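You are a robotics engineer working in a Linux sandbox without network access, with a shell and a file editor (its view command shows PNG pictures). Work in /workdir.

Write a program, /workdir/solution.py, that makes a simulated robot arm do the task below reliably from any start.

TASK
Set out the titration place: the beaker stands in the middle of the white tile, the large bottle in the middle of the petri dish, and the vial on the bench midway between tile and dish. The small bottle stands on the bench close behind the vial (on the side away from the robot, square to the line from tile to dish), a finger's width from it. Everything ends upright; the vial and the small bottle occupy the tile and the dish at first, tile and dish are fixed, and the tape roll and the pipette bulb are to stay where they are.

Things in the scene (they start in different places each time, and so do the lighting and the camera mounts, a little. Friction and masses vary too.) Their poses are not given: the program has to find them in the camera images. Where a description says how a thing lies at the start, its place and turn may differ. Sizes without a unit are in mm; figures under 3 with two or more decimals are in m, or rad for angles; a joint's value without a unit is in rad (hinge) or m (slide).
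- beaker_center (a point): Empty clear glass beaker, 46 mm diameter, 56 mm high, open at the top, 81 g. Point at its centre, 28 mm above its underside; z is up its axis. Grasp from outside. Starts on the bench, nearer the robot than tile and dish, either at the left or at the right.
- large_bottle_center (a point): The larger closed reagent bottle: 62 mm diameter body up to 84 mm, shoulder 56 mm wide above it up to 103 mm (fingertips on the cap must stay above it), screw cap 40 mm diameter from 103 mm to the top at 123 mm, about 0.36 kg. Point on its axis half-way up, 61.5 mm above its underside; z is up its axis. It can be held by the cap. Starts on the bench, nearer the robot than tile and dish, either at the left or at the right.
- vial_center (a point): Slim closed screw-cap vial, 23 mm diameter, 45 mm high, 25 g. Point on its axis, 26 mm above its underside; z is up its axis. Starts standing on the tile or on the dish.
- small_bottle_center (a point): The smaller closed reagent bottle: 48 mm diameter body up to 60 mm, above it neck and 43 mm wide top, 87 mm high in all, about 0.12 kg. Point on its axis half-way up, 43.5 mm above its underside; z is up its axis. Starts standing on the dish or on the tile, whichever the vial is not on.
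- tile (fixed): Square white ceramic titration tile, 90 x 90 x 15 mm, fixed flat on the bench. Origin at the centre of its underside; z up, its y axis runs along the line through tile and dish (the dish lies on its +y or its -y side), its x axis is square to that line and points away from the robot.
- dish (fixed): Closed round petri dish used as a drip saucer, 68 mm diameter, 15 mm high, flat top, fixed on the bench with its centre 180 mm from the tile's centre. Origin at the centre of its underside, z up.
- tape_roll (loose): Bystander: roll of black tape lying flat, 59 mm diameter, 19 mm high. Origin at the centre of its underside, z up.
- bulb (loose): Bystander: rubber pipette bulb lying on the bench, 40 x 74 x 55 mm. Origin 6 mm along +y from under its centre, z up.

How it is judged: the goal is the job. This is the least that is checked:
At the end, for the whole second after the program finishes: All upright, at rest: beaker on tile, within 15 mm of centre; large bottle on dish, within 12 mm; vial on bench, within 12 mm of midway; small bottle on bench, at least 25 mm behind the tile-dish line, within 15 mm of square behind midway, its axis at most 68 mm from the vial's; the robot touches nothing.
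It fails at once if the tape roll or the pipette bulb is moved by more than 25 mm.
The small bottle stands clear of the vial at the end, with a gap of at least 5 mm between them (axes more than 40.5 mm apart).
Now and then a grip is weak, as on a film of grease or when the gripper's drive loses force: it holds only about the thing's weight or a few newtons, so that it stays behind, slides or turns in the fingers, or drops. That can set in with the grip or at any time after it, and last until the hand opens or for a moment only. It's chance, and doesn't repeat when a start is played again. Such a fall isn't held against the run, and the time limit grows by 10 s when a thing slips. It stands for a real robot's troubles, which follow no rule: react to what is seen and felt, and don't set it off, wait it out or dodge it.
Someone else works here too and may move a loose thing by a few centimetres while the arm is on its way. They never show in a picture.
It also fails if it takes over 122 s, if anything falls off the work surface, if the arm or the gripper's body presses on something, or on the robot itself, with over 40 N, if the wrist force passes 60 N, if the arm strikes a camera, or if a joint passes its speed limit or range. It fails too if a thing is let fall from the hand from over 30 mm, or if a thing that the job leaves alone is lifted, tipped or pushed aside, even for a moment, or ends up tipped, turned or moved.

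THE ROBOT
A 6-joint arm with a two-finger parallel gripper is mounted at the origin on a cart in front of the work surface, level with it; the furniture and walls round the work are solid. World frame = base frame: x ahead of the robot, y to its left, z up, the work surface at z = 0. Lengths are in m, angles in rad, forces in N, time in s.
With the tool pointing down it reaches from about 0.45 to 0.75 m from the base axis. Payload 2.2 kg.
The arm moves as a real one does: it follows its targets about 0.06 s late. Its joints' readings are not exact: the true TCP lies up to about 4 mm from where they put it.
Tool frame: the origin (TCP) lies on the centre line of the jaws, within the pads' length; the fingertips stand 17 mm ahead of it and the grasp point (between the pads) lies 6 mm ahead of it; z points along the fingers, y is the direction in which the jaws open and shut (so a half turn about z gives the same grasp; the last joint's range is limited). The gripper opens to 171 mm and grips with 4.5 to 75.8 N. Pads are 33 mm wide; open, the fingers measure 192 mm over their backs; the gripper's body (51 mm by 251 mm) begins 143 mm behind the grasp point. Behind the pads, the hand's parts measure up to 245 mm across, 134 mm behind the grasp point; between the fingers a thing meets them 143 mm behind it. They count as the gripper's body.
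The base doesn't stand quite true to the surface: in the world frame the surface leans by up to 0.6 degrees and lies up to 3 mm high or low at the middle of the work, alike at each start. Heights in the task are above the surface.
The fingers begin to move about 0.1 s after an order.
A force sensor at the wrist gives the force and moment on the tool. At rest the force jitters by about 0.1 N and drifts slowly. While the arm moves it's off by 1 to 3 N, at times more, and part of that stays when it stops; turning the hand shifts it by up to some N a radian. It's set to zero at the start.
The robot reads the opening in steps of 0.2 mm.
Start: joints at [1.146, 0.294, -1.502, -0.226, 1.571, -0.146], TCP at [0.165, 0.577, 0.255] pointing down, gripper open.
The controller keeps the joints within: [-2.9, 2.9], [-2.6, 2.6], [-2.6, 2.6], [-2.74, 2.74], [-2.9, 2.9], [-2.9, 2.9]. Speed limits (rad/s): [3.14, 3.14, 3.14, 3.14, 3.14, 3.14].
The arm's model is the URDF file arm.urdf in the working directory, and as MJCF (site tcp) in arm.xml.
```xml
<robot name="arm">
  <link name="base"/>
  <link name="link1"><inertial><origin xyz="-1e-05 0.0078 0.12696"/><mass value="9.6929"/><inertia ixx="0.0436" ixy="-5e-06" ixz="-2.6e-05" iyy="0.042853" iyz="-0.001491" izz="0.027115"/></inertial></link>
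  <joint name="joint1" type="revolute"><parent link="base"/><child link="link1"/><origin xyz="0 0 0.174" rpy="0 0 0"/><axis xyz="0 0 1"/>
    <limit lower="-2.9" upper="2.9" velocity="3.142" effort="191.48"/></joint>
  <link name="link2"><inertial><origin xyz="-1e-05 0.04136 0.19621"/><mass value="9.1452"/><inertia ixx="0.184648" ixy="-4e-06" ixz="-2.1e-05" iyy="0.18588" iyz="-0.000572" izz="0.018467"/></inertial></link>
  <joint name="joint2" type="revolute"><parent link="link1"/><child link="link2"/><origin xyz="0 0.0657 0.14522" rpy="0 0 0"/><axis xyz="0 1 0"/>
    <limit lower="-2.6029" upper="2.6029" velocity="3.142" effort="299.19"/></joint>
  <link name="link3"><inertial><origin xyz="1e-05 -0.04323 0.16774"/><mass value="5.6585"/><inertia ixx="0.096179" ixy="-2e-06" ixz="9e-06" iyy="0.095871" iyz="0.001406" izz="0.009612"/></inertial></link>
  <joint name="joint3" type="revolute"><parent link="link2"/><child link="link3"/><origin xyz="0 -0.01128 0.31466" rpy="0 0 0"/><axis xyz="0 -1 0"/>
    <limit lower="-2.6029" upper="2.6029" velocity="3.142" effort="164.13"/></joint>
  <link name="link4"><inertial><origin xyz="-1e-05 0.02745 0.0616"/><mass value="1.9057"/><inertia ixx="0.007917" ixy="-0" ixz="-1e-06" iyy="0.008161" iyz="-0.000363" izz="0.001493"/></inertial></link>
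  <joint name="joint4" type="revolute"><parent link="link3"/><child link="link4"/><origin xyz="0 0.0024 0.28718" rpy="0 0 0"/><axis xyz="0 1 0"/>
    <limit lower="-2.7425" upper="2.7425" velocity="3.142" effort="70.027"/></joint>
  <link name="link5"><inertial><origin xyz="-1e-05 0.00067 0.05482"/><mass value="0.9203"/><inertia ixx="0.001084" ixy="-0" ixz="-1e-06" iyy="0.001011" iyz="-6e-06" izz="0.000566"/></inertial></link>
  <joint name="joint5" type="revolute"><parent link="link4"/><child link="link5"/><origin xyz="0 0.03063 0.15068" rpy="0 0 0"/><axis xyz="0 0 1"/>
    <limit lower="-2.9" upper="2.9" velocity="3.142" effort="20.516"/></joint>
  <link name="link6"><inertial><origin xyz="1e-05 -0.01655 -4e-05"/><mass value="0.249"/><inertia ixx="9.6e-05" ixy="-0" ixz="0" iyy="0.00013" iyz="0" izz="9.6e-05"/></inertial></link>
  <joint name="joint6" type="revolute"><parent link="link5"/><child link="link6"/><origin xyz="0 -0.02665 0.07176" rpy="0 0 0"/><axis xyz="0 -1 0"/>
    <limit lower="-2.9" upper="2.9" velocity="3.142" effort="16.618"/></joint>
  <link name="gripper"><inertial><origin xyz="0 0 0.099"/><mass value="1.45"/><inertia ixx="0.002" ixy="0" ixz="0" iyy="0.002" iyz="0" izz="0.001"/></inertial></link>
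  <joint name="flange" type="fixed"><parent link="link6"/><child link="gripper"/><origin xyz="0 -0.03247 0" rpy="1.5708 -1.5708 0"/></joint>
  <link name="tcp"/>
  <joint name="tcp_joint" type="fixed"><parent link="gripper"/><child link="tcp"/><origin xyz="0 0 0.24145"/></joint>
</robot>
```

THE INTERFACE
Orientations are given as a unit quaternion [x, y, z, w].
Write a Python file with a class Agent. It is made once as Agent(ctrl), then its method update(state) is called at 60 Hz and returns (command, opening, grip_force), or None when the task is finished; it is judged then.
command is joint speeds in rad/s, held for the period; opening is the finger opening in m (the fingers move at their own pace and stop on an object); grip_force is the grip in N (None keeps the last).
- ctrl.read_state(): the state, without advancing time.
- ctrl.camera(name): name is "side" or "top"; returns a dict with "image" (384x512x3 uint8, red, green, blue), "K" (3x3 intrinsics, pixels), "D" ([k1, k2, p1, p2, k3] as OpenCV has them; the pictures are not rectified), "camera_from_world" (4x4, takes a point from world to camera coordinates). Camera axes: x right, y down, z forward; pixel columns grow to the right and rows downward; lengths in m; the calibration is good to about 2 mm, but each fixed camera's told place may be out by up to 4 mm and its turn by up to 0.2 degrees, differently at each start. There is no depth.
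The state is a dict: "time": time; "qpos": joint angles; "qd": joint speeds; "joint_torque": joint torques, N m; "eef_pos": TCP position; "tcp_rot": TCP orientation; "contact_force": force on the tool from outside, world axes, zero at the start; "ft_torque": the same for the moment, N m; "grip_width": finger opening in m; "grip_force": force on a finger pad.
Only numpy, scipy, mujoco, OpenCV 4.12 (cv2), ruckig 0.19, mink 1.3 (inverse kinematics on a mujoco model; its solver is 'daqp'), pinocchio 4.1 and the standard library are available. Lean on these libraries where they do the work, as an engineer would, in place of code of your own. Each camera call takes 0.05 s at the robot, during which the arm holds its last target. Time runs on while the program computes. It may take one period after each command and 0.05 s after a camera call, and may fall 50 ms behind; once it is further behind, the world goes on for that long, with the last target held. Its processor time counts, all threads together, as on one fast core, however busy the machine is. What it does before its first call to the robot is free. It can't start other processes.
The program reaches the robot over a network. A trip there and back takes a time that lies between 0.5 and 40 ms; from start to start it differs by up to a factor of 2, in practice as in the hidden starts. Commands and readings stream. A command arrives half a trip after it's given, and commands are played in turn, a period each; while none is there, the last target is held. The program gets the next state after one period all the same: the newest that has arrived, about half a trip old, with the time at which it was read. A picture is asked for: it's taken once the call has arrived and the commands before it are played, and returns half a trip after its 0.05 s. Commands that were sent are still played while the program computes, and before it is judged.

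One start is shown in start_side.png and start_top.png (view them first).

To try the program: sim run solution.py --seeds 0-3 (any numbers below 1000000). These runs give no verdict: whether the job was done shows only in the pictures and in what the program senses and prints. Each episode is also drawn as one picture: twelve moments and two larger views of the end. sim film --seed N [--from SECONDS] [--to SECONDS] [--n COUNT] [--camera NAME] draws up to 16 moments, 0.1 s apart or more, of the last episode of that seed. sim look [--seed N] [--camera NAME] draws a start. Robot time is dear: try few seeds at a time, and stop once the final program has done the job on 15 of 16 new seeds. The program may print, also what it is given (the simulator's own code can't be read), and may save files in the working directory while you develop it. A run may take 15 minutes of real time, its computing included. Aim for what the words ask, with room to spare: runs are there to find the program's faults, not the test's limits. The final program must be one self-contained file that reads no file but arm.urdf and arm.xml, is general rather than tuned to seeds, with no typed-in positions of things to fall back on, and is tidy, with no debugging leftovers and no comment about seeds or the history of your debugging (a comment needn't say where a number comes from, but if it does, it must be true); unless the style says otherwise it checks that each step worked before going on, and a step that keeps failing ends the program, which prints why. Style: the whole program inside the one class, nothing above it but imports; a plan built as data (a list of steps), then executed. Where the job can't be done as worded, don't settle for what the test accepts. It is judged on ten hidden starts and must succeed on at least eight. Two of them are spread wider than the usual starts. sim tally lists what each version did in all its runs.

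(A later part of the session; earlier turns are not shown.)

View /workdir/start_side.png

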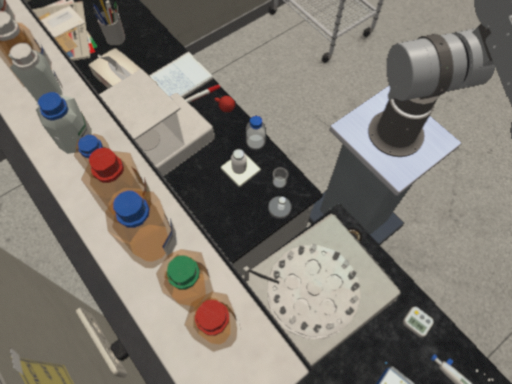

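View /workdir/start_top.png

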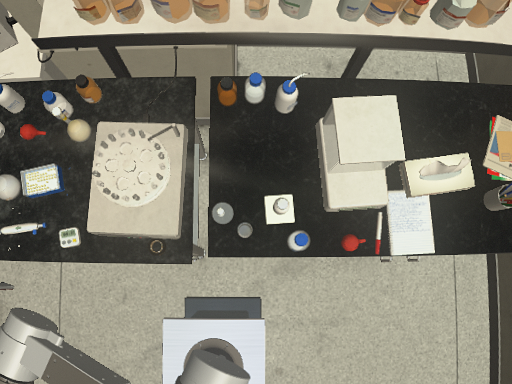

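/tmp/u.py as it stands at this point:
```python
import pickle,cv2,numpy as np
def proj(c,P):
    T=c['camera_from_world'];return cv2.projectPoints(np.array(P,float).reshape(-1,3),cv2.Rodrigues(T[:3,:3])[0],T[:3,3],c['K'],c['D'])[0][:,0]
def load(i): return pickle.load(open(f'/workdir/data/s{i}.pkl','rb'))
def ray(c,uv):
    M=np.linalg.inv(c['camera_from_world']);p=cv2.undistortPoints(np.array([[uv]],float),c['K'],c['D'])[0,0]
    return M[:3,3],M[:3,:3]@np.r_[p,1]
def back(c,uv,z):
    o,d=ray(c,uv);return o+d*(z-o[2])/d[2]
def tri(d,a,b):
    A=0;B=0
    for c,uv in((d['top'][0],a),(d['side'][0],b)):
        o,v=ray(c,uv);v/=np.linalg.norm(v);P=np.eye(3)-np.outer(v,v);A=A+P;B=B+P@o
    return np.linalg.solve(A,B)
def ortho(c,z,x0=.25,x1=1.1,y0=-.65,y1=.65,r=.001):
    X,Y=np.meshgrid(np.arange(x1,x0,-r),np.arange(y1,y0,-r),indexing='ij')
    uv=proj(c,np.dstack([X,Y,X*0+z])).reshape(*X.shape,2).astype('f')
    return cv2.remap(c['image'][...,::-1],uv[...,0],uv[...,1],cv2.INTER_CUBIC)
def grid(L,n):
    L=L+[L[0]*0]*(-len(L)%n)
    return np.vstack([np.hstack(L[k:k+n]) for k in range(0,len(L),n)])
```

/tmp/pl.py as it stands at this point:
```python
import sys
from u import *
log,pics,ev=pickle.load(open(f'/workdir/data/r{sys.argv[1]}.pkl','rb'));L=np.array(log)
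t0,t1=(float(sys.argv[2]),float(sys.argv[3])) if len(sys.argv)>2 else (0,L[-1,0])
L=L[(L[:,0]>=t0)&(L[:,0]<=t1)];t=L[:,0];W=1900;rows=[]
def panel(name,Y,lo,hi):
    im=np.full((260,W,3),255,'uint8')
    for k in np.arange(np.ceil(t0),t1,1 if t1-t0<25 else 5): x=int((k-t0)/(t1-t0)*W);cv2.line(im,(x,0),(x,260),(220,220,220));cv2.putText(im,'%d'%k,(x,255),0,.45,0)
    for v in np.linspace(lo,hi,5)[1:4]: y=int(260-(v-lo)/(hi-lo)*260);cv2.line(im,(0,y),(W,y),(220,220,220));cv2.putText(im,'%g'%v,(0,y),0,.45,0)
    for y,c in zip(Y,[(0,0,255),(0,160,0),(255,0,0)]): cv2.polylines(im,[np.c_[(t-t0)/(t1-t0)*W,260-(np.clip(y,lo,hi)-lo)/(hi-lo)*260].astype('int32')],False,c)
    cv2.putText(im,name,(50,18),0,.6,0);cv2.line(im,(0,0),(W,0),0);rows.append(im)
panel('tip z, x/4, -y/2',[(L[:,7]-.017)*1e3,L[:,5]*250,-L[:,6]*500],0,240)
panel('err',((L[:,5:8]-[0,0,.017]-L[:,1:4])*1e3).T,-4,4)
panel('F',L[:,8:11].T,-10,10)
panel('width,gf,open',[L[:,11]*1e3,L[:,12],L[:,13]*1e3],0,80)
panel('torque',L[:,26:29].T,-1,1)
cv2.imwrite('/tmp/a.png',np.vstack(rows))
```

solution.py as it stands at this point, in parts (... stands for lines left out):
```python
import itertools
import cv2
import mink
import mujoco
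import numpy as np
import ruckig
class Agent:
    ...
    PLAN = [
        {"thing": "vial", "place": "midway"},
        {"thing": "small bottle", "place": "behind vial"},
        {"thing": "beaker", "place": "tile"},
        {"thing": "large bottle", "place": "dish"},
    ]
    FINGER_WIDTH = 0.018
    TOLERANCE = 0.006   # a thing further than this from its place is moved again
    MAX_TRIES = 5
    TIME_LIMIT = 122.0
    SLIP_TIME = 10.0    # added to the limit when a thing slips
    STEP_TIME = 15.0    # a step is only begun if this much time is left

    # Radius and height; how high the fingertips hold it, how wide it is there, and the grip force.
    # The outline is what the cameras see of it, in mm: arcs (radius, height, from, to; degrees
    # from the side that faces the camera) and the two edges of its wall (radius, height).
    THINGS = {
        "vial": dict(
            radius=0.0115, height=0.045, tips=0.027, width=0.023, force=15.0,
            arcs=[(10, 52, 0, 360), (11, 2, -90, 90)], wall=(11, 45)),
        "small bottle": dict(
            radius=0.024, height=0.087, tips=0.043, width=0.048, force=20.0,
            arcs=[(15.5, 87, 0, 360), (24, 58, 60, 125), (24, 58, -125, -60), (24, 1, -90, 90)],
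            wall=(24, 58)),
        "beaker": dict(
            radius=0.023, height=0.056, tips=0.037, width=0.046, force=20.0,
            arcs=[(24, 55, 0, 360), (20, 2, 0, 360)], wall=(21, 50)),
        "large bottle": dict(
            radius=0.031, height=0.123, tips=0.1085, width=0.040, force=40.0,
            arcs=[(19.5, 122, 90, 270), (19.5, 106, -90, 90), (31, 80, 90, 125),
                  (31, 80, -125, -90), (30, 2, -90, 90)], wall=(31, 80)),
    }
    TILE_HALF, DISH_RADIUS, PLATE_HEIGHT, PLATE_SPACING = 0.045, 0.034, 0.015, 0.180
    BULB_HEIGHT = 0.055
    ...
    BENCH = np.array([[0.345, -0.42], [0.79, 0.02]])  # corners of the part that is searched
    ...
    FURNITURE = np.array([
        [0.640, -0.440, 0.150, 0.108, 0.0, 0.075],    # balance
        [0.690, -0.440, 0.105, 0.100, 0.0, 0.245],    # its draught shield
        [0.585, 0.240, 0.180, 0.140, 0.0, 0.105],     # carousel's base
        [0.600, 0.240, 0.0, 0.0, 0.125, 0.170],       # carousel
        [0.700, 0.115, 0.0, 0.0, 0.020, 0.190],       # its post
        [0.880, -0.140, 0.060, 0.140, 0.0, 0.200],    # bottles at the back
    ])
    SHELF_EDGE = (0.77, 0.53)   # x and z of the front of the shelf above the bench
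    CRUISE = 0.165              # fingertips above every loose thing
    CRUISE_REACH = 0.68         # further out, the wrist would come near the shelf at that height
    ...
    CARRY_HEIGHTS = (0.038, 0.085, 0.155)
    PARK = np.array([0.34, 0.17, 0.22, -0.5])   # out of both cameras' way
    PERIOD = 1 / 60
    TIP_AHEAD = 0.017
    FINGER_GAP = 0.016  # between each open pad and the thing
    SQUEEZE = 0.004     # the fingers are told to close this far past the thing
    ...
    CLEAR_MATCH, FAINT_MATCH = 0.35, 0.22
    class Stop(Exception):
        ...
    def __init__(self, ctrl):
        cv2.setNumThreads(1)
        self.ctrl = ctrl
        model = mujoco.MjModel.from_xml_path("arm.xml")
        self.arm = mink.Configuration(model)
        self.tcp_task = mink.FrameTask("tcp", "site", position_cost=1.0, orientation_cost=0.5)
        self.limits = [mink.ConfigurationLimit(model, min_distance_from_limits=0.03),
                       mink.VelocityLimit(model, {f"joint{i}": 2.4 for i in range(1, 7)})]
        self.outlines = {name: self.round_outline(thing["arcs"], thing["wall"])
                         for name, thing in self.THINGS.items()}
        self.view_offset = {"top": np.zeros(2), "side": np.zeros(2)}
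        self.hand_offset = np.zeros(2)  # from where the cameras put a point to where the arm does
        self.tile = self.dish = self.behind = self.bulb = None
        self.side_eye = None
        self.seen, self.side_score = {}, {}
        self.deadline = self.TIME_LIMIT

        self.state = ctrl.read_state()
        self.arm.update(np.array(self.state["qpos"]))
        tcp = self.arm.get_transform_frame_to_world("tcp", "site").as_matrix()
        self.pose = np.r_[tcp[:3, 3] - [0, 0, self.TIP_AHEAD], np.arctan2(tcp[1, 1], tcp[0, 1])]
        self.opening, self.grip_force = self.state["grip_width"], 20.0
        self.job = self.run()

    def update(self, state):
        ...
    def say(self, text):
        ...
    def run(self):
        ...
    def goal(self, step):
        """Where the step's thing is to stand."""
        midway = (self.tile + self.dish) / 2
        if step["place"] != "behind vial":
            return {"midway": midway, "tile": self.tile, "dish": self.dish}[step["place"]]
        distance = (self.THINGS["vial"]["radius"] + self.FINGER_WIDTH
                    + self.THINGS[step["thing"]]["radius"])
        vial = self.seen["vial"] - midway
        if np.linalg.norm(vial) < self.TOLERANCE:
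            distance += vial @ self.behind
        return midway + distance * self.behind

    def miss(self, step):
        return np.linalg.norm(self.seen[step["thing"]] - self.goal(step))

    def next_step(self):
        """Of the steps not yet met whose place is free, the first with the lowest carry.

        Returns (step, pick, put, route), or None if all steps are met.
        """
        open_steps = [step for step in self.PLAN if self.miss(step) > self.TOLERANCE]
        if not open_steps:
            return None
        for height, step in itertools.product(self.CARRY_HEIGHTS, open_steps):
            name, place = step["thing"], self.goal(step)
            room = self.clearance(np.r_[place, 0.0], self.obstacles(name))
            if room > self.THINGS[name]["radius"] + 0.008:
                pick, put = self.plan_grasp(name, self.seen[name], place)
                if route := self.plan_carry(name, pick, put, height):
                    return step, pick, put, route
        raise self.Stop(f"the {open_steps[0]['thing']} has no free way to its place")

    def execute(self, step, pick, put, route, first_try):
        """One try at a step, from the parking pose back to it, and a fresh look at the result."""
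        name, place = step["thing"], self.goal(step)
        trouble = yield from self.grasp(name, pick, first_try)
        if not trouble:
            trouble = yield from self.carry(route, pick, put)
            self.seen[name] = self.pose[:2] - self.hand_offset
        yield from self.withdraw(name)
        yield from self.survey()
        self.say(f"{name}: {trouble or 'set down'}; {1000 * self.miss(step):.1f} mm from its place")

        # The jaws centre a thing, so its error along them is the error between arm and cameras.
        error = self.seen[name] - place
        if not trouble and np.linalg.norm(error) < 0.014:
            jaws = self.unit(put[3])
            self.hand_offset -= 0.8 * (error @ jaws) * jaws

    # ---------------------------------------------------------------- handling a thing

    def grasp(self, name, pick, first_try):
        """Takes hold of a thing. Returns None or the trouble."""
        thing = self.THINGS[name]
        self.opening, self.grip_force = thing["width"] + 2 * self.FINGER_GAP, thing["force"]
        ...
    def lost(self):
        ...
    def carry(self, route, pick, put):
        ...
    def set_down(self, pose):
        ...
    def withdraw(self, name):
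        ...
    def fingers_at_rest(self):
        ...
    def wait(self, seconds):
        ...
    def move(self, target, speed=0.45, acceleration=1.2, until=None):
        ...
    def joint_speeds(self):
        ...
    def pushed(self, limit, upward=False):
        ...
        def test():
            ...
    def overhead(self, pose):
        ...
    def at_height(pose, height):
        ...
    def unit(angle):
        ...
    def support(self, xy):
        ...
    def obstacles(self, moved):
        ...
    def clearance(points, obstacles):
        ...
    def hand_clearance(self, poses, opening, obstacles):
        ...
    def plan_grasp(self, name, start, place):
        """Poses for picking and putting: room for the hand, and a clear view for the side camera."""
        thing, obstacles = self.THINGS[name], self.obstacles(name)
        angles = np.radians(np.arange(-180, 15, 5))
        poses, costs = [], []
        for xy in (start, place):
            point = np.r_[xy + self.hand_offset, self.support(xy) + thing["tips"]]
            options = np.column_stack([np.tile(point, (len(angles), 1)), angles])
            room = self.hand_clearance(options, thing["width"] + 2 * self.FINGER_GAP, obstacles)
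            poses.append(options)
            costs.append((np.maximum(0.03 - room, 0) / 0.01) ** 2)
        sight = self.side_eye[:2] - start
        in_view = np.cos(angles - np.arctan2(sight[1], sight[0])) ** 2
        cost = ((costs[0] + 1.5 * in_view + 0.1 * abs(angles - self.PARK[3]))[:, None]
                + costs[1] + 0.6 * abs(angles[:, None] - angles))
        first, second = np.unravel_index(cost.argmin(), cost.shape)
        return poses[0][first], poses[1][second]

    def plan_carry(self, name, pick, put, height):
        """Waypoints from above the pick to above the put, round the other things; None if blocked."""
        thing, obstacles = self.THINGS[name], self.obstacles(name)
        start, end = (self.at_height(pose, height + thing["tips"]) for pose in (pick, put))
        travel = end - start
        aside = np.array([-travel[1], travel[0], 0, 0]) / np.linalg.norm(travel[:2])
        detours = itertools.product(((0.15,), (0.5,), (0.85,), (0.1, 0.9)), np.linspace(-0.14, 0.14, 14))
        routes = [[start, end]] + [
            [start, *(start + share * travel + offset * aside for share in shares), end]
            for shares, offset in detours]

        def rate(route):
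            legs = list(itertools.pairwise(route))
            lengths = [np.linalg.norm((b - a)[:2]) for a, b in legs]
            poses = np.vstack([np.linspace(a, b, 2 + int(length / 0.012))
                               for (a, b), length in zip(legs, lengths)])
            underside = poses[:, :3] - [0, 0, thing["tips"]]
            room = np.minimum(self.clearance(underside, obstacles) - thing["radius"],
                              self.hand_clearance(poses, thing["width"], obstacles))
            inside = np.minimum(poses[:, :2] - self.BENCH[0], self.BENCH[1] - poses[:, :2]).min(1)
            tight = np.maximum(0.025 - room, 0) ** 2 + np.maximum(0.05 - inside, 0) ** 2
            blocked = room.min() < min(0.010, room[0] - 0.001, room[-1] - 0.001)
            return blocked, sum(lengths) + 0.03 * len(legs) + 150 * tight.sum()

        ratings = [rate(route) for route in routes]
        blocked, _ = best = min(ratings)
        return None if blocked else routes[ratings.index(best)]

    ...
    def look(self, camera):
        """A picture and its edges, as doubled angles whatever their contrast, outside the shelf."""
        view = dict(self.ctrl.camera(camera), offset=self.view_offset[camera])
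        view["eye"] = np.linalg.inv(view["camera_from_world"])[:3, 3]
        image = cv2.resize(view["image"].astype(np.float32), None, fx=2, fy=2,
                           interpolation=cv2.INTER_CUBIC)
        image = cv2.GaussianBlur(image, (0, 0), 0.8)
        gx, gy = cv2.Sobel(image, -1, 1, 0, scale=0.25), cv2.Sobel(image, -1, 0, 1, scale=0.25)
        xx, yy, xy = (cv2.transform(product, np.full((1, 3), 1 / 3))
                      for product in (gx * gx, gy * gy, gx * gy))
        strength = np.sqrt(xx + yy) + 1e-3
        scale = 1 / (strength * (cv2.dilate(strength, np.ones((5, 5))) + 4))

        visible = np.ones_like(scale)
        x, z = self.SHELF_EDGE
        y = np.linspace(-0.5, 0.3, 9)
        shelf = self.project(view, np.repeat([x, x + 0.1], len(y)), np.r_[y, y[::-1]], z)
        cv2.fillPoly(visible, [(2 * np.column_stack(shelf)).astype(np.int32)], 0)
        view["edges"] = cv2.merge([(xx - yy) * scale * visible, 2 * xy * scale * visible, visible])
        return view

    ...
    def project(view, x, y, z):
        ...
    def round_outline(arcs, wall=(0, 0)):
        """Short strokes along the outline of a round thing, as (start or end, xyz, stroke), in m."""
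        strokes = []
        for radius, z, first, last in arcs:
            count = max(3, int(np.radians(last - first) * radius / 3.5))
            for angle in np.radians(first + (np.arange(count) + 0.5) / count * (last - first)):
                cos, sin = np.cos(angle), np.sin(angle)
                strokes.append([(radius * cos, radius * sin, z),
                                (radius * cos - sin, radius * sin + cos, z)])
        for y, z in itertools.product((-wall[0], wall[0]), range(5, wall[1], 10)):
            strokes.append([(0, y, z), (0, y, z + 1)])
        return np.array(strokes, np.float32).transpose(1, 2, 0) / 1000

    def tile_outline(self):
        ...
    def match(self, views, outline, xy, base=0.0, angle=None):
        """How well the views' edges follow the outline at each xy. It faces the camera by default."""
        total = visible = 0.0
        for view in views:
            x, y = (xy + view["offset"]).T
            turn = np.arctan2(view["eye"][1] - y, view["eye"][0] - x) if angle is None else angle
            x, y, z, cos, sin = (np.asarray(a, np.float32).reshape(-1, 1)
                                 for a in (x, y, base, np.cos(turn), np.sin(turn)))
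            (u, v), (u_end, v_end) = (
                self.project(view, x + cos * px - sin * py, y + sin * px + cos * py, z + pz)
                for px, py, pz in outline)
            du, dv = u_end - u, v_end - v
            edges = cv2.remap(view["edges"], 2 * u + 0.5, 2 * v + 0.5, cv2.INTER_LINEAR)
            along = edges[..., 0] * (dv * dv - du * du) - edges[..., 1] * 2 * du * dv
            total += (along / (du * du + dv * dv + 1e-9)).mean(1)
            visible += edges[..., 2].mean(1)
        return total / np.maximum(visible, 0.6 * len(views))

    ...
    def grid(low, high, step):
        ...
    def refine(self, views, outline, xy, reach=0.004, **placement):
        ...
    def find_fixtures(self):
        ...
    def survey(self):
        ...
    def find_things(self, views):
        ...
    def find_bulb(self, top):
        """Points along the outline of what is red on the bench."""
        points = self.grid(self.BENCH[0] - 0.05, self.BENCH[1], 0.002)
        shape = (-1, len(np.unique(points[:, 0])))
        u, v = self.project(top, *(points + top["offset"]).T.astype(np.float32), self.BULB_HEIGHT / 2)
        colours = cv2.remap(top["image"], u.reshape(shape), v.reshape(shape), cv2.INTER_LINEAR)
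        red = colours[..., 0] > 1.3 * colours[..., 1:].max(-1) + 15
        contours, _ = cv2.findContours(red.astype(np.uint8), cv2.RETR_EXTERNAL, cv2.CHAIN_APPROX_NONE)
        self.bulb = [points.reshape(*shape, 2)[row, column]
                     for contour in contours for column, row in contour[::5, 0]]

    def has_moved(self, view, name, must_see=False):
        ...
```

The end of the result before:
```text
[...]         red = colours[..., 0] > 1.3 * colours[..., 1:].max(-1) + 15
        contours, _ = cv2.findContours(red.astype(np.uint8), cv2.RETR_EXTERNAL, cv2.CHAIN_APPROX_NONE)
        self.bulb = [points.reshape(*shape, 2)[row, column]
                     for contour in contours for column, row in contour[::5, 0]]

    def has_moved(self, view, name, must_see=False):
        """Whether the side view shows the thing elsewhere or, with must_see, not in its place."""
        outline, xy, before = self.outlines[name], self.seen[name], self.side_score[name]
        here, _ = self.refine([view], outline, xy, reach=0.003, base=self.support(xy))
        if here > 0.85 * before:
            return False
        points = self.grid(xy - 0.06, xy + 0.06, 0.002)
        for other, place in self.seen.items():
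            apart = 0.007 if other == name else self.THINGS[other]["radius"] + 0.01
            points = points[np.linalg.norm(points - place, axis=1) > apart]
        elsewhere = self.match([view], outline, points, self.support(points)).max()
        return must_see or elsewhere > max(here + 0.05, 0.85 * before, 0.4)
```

```bash
cd /workdir; python - <<'E'
s=open('solution.py').read()
def R(a,b):
    global s
    assert s.count(a)==1,(s.count(a),a)
    s=s.replace(a,b)
def B(a,z,b):
    global s
    i=s.index(a);j=s.index(z,i) if z else len(s);s=s[:i]+b+s[j:]
R("STEP_TIME = 15.0","STEP_TIME = 16.0")
R("""        midway = (self.tile + self.dish) / 2
        if step""","""        if step["place"] == "aside":
            return step["spot"]
        midway = (self.tile + self.dish) / 2
        if step""")
B("    def next_step","    def execute",'''    def next_step(self):
        """Of the steps not yet met whose place is free, the first with the lowest carry.

        If there is none, a thing that is in the way is set aside.
        Returns (step, pick, put, route), or None if all steps are met.
        """
        open_steps = [step for step in self.PLAN if self.miss(step) > self.TOLERANCE]
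        if not open_steps:
            return None
        free = [step for step in open_steps if not self.in_the_way(step)]
        steps = free or [self.step_aside(name) for step in open_steps
                         for name in self.in_the_way(step)]
        for height, step in itertools.product(self.CARRY_HEIGHTS, steps):
            name = step["thing"]
            pick, put = self.plan_grasp(name, self.seen[name], self.goal(step))
            if route := self.plan_carry(name, pick, put, height):
                return step, pick, put, route
        raise self.Stop(f"the {steps[0]['thing']} has no free way to its place")

    def in_the_way(self, step):
        """The other things that stand on or right by the step's place."""
        reach = self.THINGS[step["thing"]]["radius"] + 0.009
        return [name for name, xy in self.seen.items() if name != step["thing"]
                and np.linalg.norm(xy - self.goal(step)) < reach + self.THINGS[name]["radius"]]

    def step_aside(self, name):
        """A step that takes a thing to the nearest roomy spot away from all places of the plan."""
        spots = self.grid(self.BENCH[0] + 0.07, self.BENCH[1] - 0.05, 0.01)
        room = self.clearance(np.c_[spots, np.zeros(len(spots))], self.obstacles(name))
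        for step in self.PLAN:
            room = np.minimum(room, np.linalg.norm(spots - self.goal(step), axis=1) - 0.04)
        cost = np.linalg.norm(spots - self.seen[name], axis=1) + 10 * np.maximum(0.065 - room, 0)
        return {"thing": name, "place": "aside", "spot": spots[cost.argmin()]}

''')
R("""                     for contour in contours for column, row in contour[::5, 0]]""","""                     for contour in contours if cv2.contourArea(contour) > 40
                     for column, row in contour[::5, 0]]""")
R("Poses for picking and putting: room for the hand, and a clear view for the side camera.","Poses to pick and to put, with room for the hand and a clear view from the side.")
R("Waypoints from above the pick to above the put, round the other things; None if blocked.","Waypoints from above the pick to above the put, round other things; None if blocked.")
R("""(0.1, 0.9)), np.linspace""","""(0.1, 0.9)),
                                    np.linspace""")
R("A picture and its edges, as doubled angles whatever their contrast, outside the shelf.","A picture and its edges outside the shelf, as doubled angles whatever their contrast.")
R("Short strokes along the outline of a round thing, as (start or end, xyz, stroke), in m.","Short strokes along a round thing's outline, as (start or end, xyz, stroke), in m.")
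R("How well the views' edges follow the outline at each xy. It faces the camera by default.","How well the edges follow the outline at each xy; by default it faces the camera.")
R("""        u, v = self.project(top, *(points + top["offset"]).T.astype(np.float32), self.BULB_HEIGHT / 2)
""","""        x, y = (points + top["offset"]).T.astype(np.float32)
        u, v = self.project(top, x, y, self.BULB_HEIGHT / 2)
""")
R("""        red = colours[..., 0] > 1.3 * colours[..., 1:].max(-1) + 15
        contours, _ = cv2.findContours(red.astype(np.uint8), cv2""","""        red = np.uint8(colours[..., 0] > 1.3 * colours[..., 1:].max(-1) + 15)
        contours, _ = cv2.findContours(red, cv2""")
R("""self.bulb = None
        self.side_eye = None""","self.bulb = self.side_eye = None")
open('solution.py','w').write(s)
E
awk 'length>100{print FILENAME":"FNR": "length}' solution.py
cat > /tmp/st.py <<'E'
import sys;sys.path.insert(0,'/workdir')
from u import *
from solution import Agent
from collections import Counter
class C:
    def __init__(s,d):s.d=d
    def camera(s,n):return s.d[n][0]
    def read_state(s):return dict(time=0,qpos=[1.146,.294,-1.502,-.22,1.571,-.146],grip_width=.17,contact_force=np.zeros(3))
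for i in range(24):
    a=Agent(C(load(i)));a.find_fixtures();m=a.find_things([a.look('top'),a.look('side')]);print(m,len(a.bulb),end='; ')
rng=np.random.default_rng(0);K=Counter();worst=[];qm=0;ik=0
for k in range(150):
    mid=np.array([rng.uniform(.5,.7),rng.uniform(-.195,-.11)]);th=rng.uniform(-.5,.5);a.behind=a.unit(th);l=a.unit(th+np.pi/2)*rng.choice([-1,1])
    a.tile,a.dish=mid+.09*l,mid-.09*l;p=[a.tile,a.dish][::rng.choice([-1,1])]
    a.seen={'vial':p[0]+rng.uniform(-.015,.015,2),'small bottle':p[1]+rng.uniform(-.008,.008,2)}
    for n in('beaker','large bottle'):
        while True:
            xy=np.array([rng.uniform(.38,mid[0]-.03),rng.uniform(-.34,-.02)])
            if np.hypot(*xy)>.42 and a.clearance(np.r_[xy,0],a.obstacles(n))>a.THINGS[n]['radius']+.015 and min(np.linalg.norm(xy-a.tile),np.linalg.norm(xy-a.dish))>.08:break
        a.seen[n]=xy
    try:
      for c in range(9):
        ch=a.next_step()
        if not ch:break
        st,p,q,r=ch;n=st['thing'];K['h%.3f'%(r[0][2]-a.THINGS[n]['tips'])]+=1;K['aside']+=st['place']=='aside'
        worst.append(a.hand_clearance(np.array([p,q]),a.THINGS[n]['width']+.032,a.obstacles(n)).min());a.seen[n]=a.goal(st)
        if k<40:
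          for w in [a.PARK,a.overhead(p),p,*r,q,a.overhead(q),a.PARK]:
            for v in a.move(w): qm=max(qm,abs(v).max())
            ik=max(ik,np.linalg.norm(a.arm.get_transform_frame_to_world('tcp','site').translation()-w[:3]-[0,0,.017]))
      else:K['loop']+=1
    except a.Stop as e:K[str(e)]+=1
print(K,np.sort(worst)[:12].round(3),qm,ik)
E
OMP_NUM_THREADS=1 python /tmp/st.py
```

```text
None 20; None 20; None 20; None 21; None 20; None 21; None 19; None 20; None 20; None 20; None 20; None 20; None 20; None 19; None 21; None 20; None 20; None 19; None 20; None 17; None 20; None 20; None 20; None 19; Counter({'h0.038': 595, 'h0.085': 10, 'aside': 6, 'h0.155': 1}) [0.003 0.006 0.006 0.007 0.007 0.007 0.007 0.007 0.008 0.009 0.009 0.009] 2.0301492254616837 0.003030837010185563
```

```bash
cd /workdir; sim run solution.py --seeds 100-107
```

```text
seed 100: ran (56.14 s, 2.84 s of it while the program computed)
  peaks (forces smoothed over 0.04 s; joint_speed as a share of its limit): {'wrist_N': 10.45, 'joint_speed': 0.42}
  printed:
      15.9 s  vial: set down; 4.9 mm from its place
      30.0 s  small bottle: set down; 1.4 mm from its place
      43.5 s  beaker: set down; 1.6 mm from its place
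      54.8 s  large bottle: set down; 0.9 mm from its place
      54.8 s  done: vial 5.2 mm off, small bottle 1.4 mm off, beaker 1.6 mm off, large bottle 0.9 mm off
seed 101: ran (58.13 s, 2.79 s of it while the program computed)
  peaks (forces smoothed over 0.04 s; joint_speed as a share of its limit): {'wrist_N': 12.89, 'joint_speed': 0.47}
  printed:
      15.2 s  vial: set down; 3.8 mm from its place
      29.4 s  small bottle: set down; 0.6 mm from its place
      41.8 s  large bottle: set down; 0.8 mm from its place
      56.8 s  beaker: set down; 3.2 mm from its place
      56.8 s  done: vial 3.5 mm off, small bottle 0.6 mm off, beaker 3.2 mm off, large bottle 0.8 mm off
seed 102: ran (56.88 s, 2.69 s of it while the program computed)
  peaks (forces smoothed over 0.04 s; joint_speed as a share of its limit): {'wrist_N': 10.12, 'joint_speed': 0.55}; upsets: ['beaker was moved 26 mm at 9.3 s']
  printed:
      15.6 s  vial: set down; 4.4 mm from its place
      29.7 s  small bottle: set down; 1.7 mm from its place
      43.2 s  beaker: set down; 1.0 mm from its place
      55.6 s  large bottle: set down; 1.6 mm from its place
      55.6 s  done: vial 4.4 mm off, small bottle 1.7 mm off, beaker 1.0 mm off, large bottle 1.6 mm off
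seed 103: ran (57.28 s, 2.58 s of it while the program computed)
  peaks (forces smoothed over 0.04 s; joint_speed as a share of its limit): {'wrist_N': 13.11, 'joint_speed': 0.48}; upsets: ['beaker was moved 18 mm at 3.8 s']
  printed:
      15.4 s  vial: set down; 1.3 mm from its place
      28.9 s  small bottle: set down; 3.0 mm from its place
      44.6 s  beaker: set down; 3.4 mm from its place
      56.0 s  large bottle: set down; 1.0 mm from its place
      56.0 s  done: vial 1.7 mm off, small bottle 2.9 mm off, beaker 3.4 mm off, large bottle 1.0 mm off
seed 104: ran (56.73 s, 2.5 s of it while the program computed)
  peaks (forces smoothed over 0.04 s; joint_speed as a share of its limit): {'wrist_N': 11.72, 'joint_speed': 0.4}
  printed:
      15.5 s  vial: set down; 2.5 mm from its place
      29.0 s  small bottle: set down; 2.3 mm from its place
      42.2 s  beaker: set down; 1.4 mm from its place
      55.4 s  large bottle: set down; 0.6 mm from its place
      55.4 s  done: vial 2.3 mm off, small bottle 2.2 mm off, beaker 1.4 mm off, large bottle 0.6 mm off
seed 105: ran (62.26 s, 3.32 s of it while the program computed)
  peaks (forces smoothed over 0.04 s; joint_speed as a share of its limit): {'wrist_N': 11.58, 'joint_speed': 0.45}; upsets: ['beaker was moved 29 mm at 3.8 s']
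  printed:
      10.6 s  vial: the beaker has been moved; 92.8 mm from its place
      23.6 s  vial: set down; 3.4 mm from its place
      37.3 s  small bottle: set down; 1.6 mm from its place
      49.0 s  beaker: set down; 2.1 mm from its place
      60.9 s  large bottle: set down; 3.1 mm from its place
      60.9 s  done: vial 3.4 mm off, small bottle 1.6 mm off, beaker 2.1 mm off, large bottle 3.1 mm off
seed 106: ran (57.64 s, 2.33 s of it while the program computed)
  peaks (forces smoothed over 0.04 s; joint_speed as a share of its limit): {'wrist_N': 11.03, 'joint_speed': 0.41}
  printed:
      15.0 s  vial: set down; 3.4 mm from its place
      29.1 s  small bottle: set down; 2.2 mm from its place
      41.2 s  beaker: set down; 1.7 mm from its place
      56.3 s  large bottle: set down; 0.3 mm from its place
      56.3 s  done: vial 3.4 mm off, small bottle 1.9 mm off, beaker 1.3 mm off, large bottle 0.3 mm off
seed 107: ran (54.17 s, 2.26 s of it while the program computed)
  peaks (forces smoothed over 0.04 s; joint_speed as a share of its limit): {'wrist_N': 13.04, 'joint_speed': 0.39}
  printed:
      15.5 s  vial: set down; 2.1 mm from its place
      29.3 s  small bottle: set down; 1.7 mm from its place
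      42.0 s  beaker: set down; 1.7 mm from its place
      52.8 s  large bottle: set down; 1.7 mm from its place
      52.8 s  done: vial 1.9 mm off, small bottle 1.7 mm off, beaker 2.1 mm off, large bottle 1.7 mm off
seed 100 drawn, picture: /workdir/pics/film_47_100.png
seed 101 drawn, picture: /workdir/pics/film_47_101.png
seed 102 drawn, picture: /workdir/pics/film_47_102.png
seed 103 drawn, picture: /workdir/pics/film_47_103.png
seed 104 drawn, picture: /workdir/pics/film_47_104.png
seed 105 drawn, picture: /workdir/pics/film_47_105.png
seed 106 drawn, picture: /workdir/pics/film_47_106.png
seed 107 drawn, picture: /workdir/pics/film_47_107.png
8 run
```

```bash
cd /workdir; sim run solution.py --seeds 108-115 | grep -v drawn; python - <<'E'
import cv2,glob,numpy as np
L=[]
for s in range(100,116):
    im=cv2.imread(glob.glob(f'pics/film_*_{s}.png')[0])
    t=np.hstack([im[810:980,255:425],im[815:985,790:960]]);t=cv2.resize(t,None,fx=1.9,fy=1.9,interpolation=cv2.INTER_CUBIC);cv2.putText(t,str(s),(5,22),0,.8,(0,0,255),2);L.append(t)
L+=[L[0]*0]*2
cv2.imwrite('/tmp/a.png',np.vstack([np.hstack(L[k:k+3]) for k in range(0,18,3)]))
E
```

View /tmp/a.png

```text
seed 108: ran (56.83 s, 3.36 s of it while the program computed)
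  peaks (forces smoothed over 0.04 s; joint_speed as a share of its limit): {'wrist_N': 9.3, 'joint_speed': 0.46}; upsets: ['beaker was moved 27 mm at 3.7 s']
  printed:
      15.8 s  vial: set down; 4.5 mm from its place
      30.4 s  small bottle: set down; 1.3 mm from its place
      43.2 s  beaker: set down; 1.3 mm from its place
      55.5 s  large bottle: set down; 0.4 mm from its place
      55.5 s  done: vial 4.5 mm off, small bottle 1.3 mm off, beaker 1.3 mm off, large bottle 0.4 mm off
seed 109: ran (57.71 s, 3.24 s of it while the program computed)
  peaks (forces smoothed over 0.04 s; joint_speed as a share of its limit): {'wrist_N': 9.94, 'joint_speed': 0.56}
  printed:
      17.2 s  vial: set down; 2.7 mm from its place
      31.3 s  small bottle: set down; 4.1 mm from its place
      44.6 s  beaker: set down; 2.0 mm from its place
      56.4 s  large bottle: set down; 1.6 mm from its place
      56.4 s  done: vial 2.7 mm off, small bottle 4.1 mm off, beaker 2.0 mm off, large bottle 1.6 mm off
seed 110: ran (57.74 s, 3.13 s of it while the program computed)
  peaks (forces smoothed over 0.04 s; joint_speed as a share of its limit): {'wrist_N': 10.91, 'joint_speed': 0.54}
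  printed:
      15.6 s  vial: set down; 1.9 mm from its place
      29.6 s  small bottle: set down; 1.4 mm from its place
      44.9 s  beaker: set down; 3.5 mm from its place
      56.4 s  large bottle: set down; 0.3 mm from its place
      56.4 s  done: vial 1.9 mm off, small bottle 1.4 mm off, beaker 3.5 mm off, large bottle 0.3 mm off
seed 111: ran (57.55 s, 3.27 s of it while the program computed)
  peaks (forces smoothed over 0.04 s; joint_speed as a share of its limit): {'wrist_N': 10.5, 'joint_speed': 0.45}
  printed:
      16.0 s  vial: set down; 5.5 mm from its place
      30.3 s  small bottle: set down; 1.7 mm from its place
      43.5 s  beaker: set down; 1.2 mm from its place
      56.2 s  large bottle: set down; 2.1 mm from its place
      56.2 s  done: vial 5.2 mm off, small bottle 1.7 mm off, beaker 1.2 mm off, large bottle 2.1 mm off
seed 112: ran (56.14 s, 2.57 s of it while the program computed)
  peaks (forces smoothed over 0.04 s; joint_speed as a share of its limit): {'wrist_N': 11.84, 'joint_speed': 0.4}
  printed:
      15.4 s  vial: set down; 3.6 mm from its place
      29.5 s  small bottle: set down; 1.3 mm from its place
      41.8 s  beaker: set down; 1.9 mm from its place
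      54.8 s  large bottle: set down; 1.2 mm from its place
      54.8 s  done: vial 3.6 mm off, small bottle 1.3 mm off, beaker 1.9 mm off, large bottle 1.2 mm off
seed 113: ran (56.63 s, 2.17 s of it while the program computed)
  peaks (forces smoothed over 0.04 s; joint_speed as a share of its limit): {'wrist_N': 8.76, 'joint_speed': 0.46}
  printed:
      15.6 s  vial: set down; 4.0 mm from its place
      29.5 s  small bottle: set down; 1.1 mm from its place
      42.4 s  beaker: set down; 1.5 mm from its place
      55.3 s  large bottle: set down; 1.2 mm from its place
      55.3 s  done: vial 4.0 mm off, small bottle 1.1 mm off, beaker 1.7 mm off, large bottle 1.2 mm off
seed 114: ran (55.78 s, 2.24 s of it while the program computed)
  peaks (forces smoothed over 0.04 s; joint_speed as a share of its limit): {'wrist_N': 7.88, 'joint_speed': 0.49}
  printed:
      15.9 s  vial: set down; 0.6 mm from its place
      29.6 s  small bottle: set down; 3.4 mm from its place
      42.1 s  beaker: set down; 1.7 mm from its place
      54.5 s  large bottle: set down; 2.7 mm from its place
      54.5 s  done: vial 0.6 mm off, small bottle 3.4 mm off, beaker 1.7 mm off, large bottle 2.7 mm off
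seed 115: ran (55.17 s, 2.38 s of it while the program computed)
  peaks (forces smoothed over 0.04 s; joint_speed as a share of its limit): {'wrist_N': 10.52, 'joint_speed': 0.42}
  printed:
      15.6 s  vial: set down; 3.6 mm from its place
      29.5 s  small bottle: set down; 2.4 mm from its place
      42.9 s  beaker: set down; 2.5 mm from its place
      53.9 s  large bottle: set down; 1.7 mm from its place
      53.9 s  done: vial 3.6 mm off, small bottle 2.4 mm off, beaker 2.5 mm off, large bottle 1.7 mm off
8 run
```

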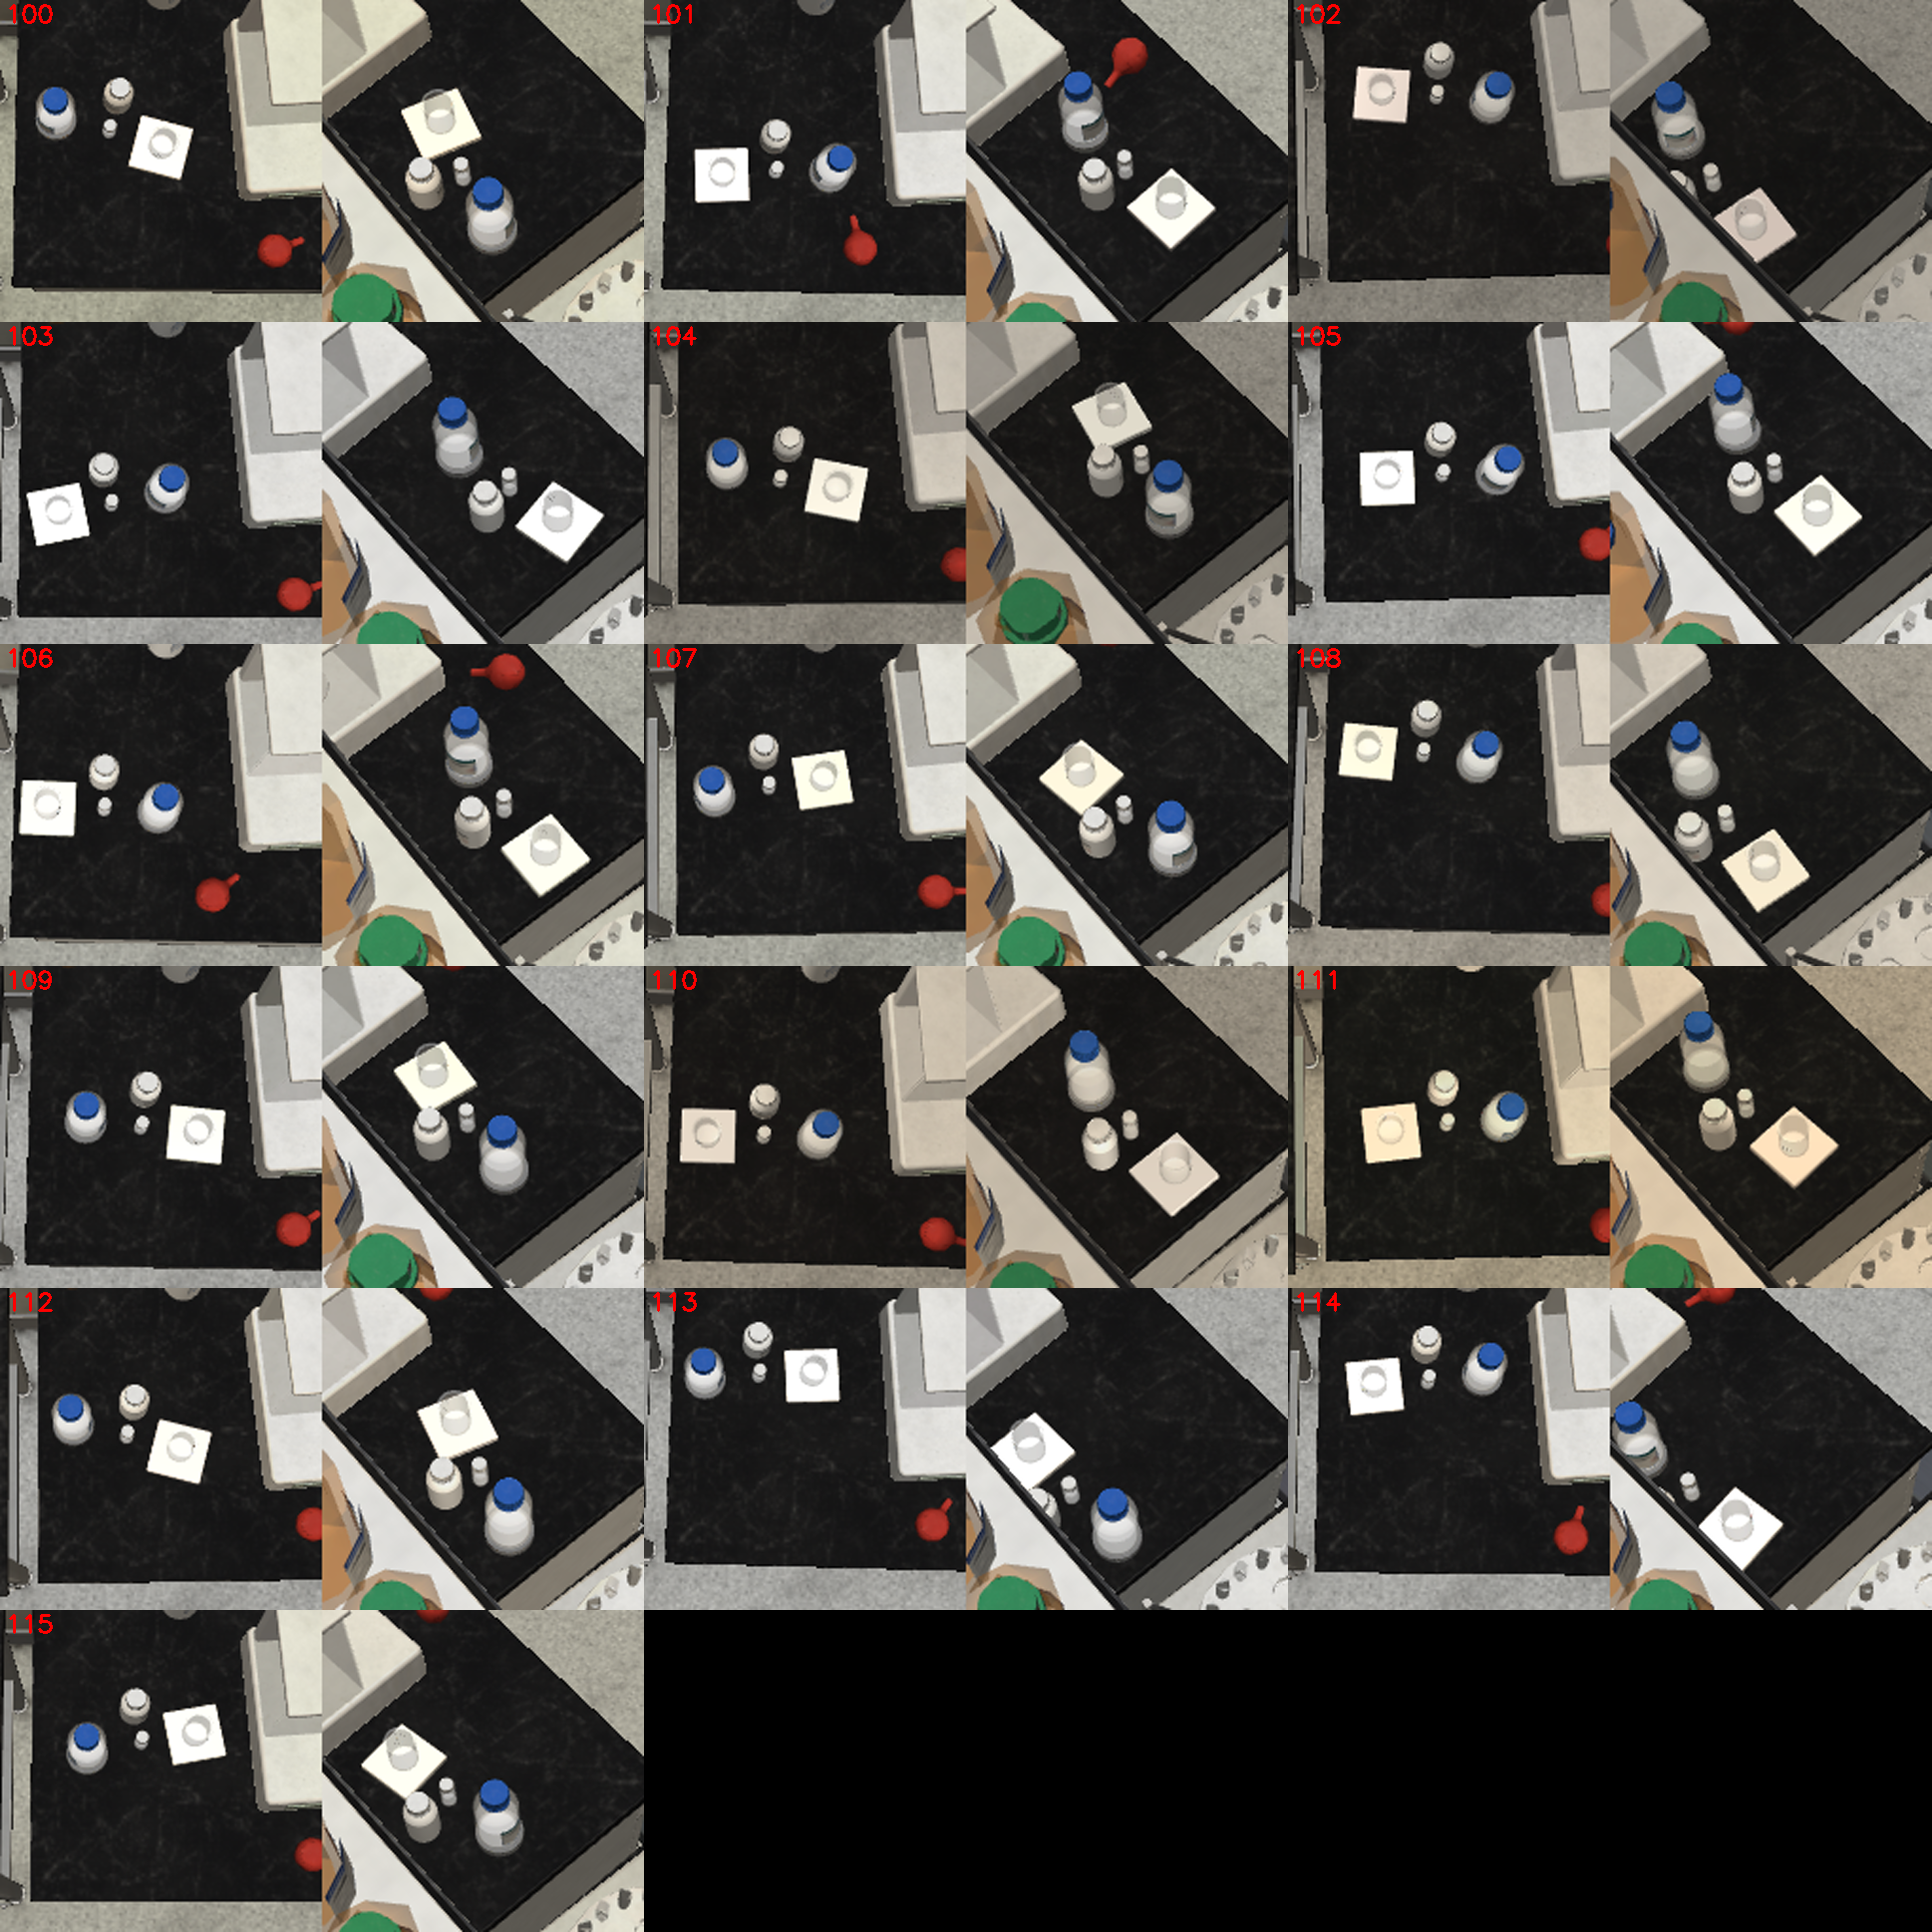

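```bash
cd /workdir; python - <<'E'
import cv2,glob,numpy as np
for s in range(100,116):
    im=cv2.imread(glob.glob(f'pics/film_*_{s}.png')[0]).astype(int);o=[]
    for t in(im[:225,:300],im[450:675,900:1200]):
        t=t[45:100,110:165];m=(t[...,2]>1.6*t[...,:2].max(-1)+15).astype('uint8')
        n,_,st,c=cv2.connectedComponentsWithStats(m);o.append(c[1+st[1:,4].argmax()])
    print(s,'bulb shift px',(o[1]-o[0]).round(1),end='; ')
E
echo; sim tally; rm -rf data dev.py probe.py grab.py wrap.txt __pycache__; ls
```

```text
100 bulb shift px [0. 0.]; 101 bulb shift px [0. 0.]; 102 bulb shift px [0. 0.]; 103 bulb shift px [0. 0.]; 104 bulb shift px [0. 0.]; 105 bulb shift px [0. 0.]; 106 bulb shift px [0. 0.]; 107 bulb shift px [0. 0.]; 108 bulb shift px [0. 0.]; 109 bulb shift px [0. 0.]; 110 bulb shift px [0. 0.]; 111 bulb shift px [0. 0.]; 112 bulb shift px [0. 0.]; 113 bulb shift px [0. 0.]; 114 bulb shift px [0. 0.]; 115 bulb shift px [0. 0.]; 
version 1, grab.py: 2 runs, on seeds 0-1; peak wrist force 0 N, highest fall 0 mm, largest shift of a thing to be left alone 0 mm
version 2, grab.py: 22 runs, on seeds 2-23; peak wrist force 0 N, highest fall 0 mm, largest shift of a thing to be left alone 0 mm
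version 3, dev.py: 1 runs, on seeds 0; peak wrist force 7 N, highest fall 0 mm, largest shift of a thing to be left alone 0 mm
version 4, dev.py: 4 runs, on seeds 1-4; peak wrist force 10 N, highest fall 0 mm, largest shift of a thing to be left alone 0 mm
version 5, probe.py: 1 runs, on seeds 0; peak wrist force 62 N, highest fall 0 mm, largest shift of a thing to be left alone 0 mm
version 6, probe.py: 1 runs, on seeds 0; peak wrist force 42 N, highest fall 0 mm, largest shift of a thing to be left alone 0 mm
version 7, dev.py: 8 runs, on seeds 5-12; peak wrist force 11 N, highest fall 4 mm, largest shift of a thing to be left alone 0 mm
version 8, solution.py as it stands: 16 runs, on seeds 100-115; peak wrist force 13 N, highest fall 0 mm, largest shift of a thing to be left alone 0 mm
arm.urdf
arm.xml
pics
solution.py
start_side.png
start_top.png
```

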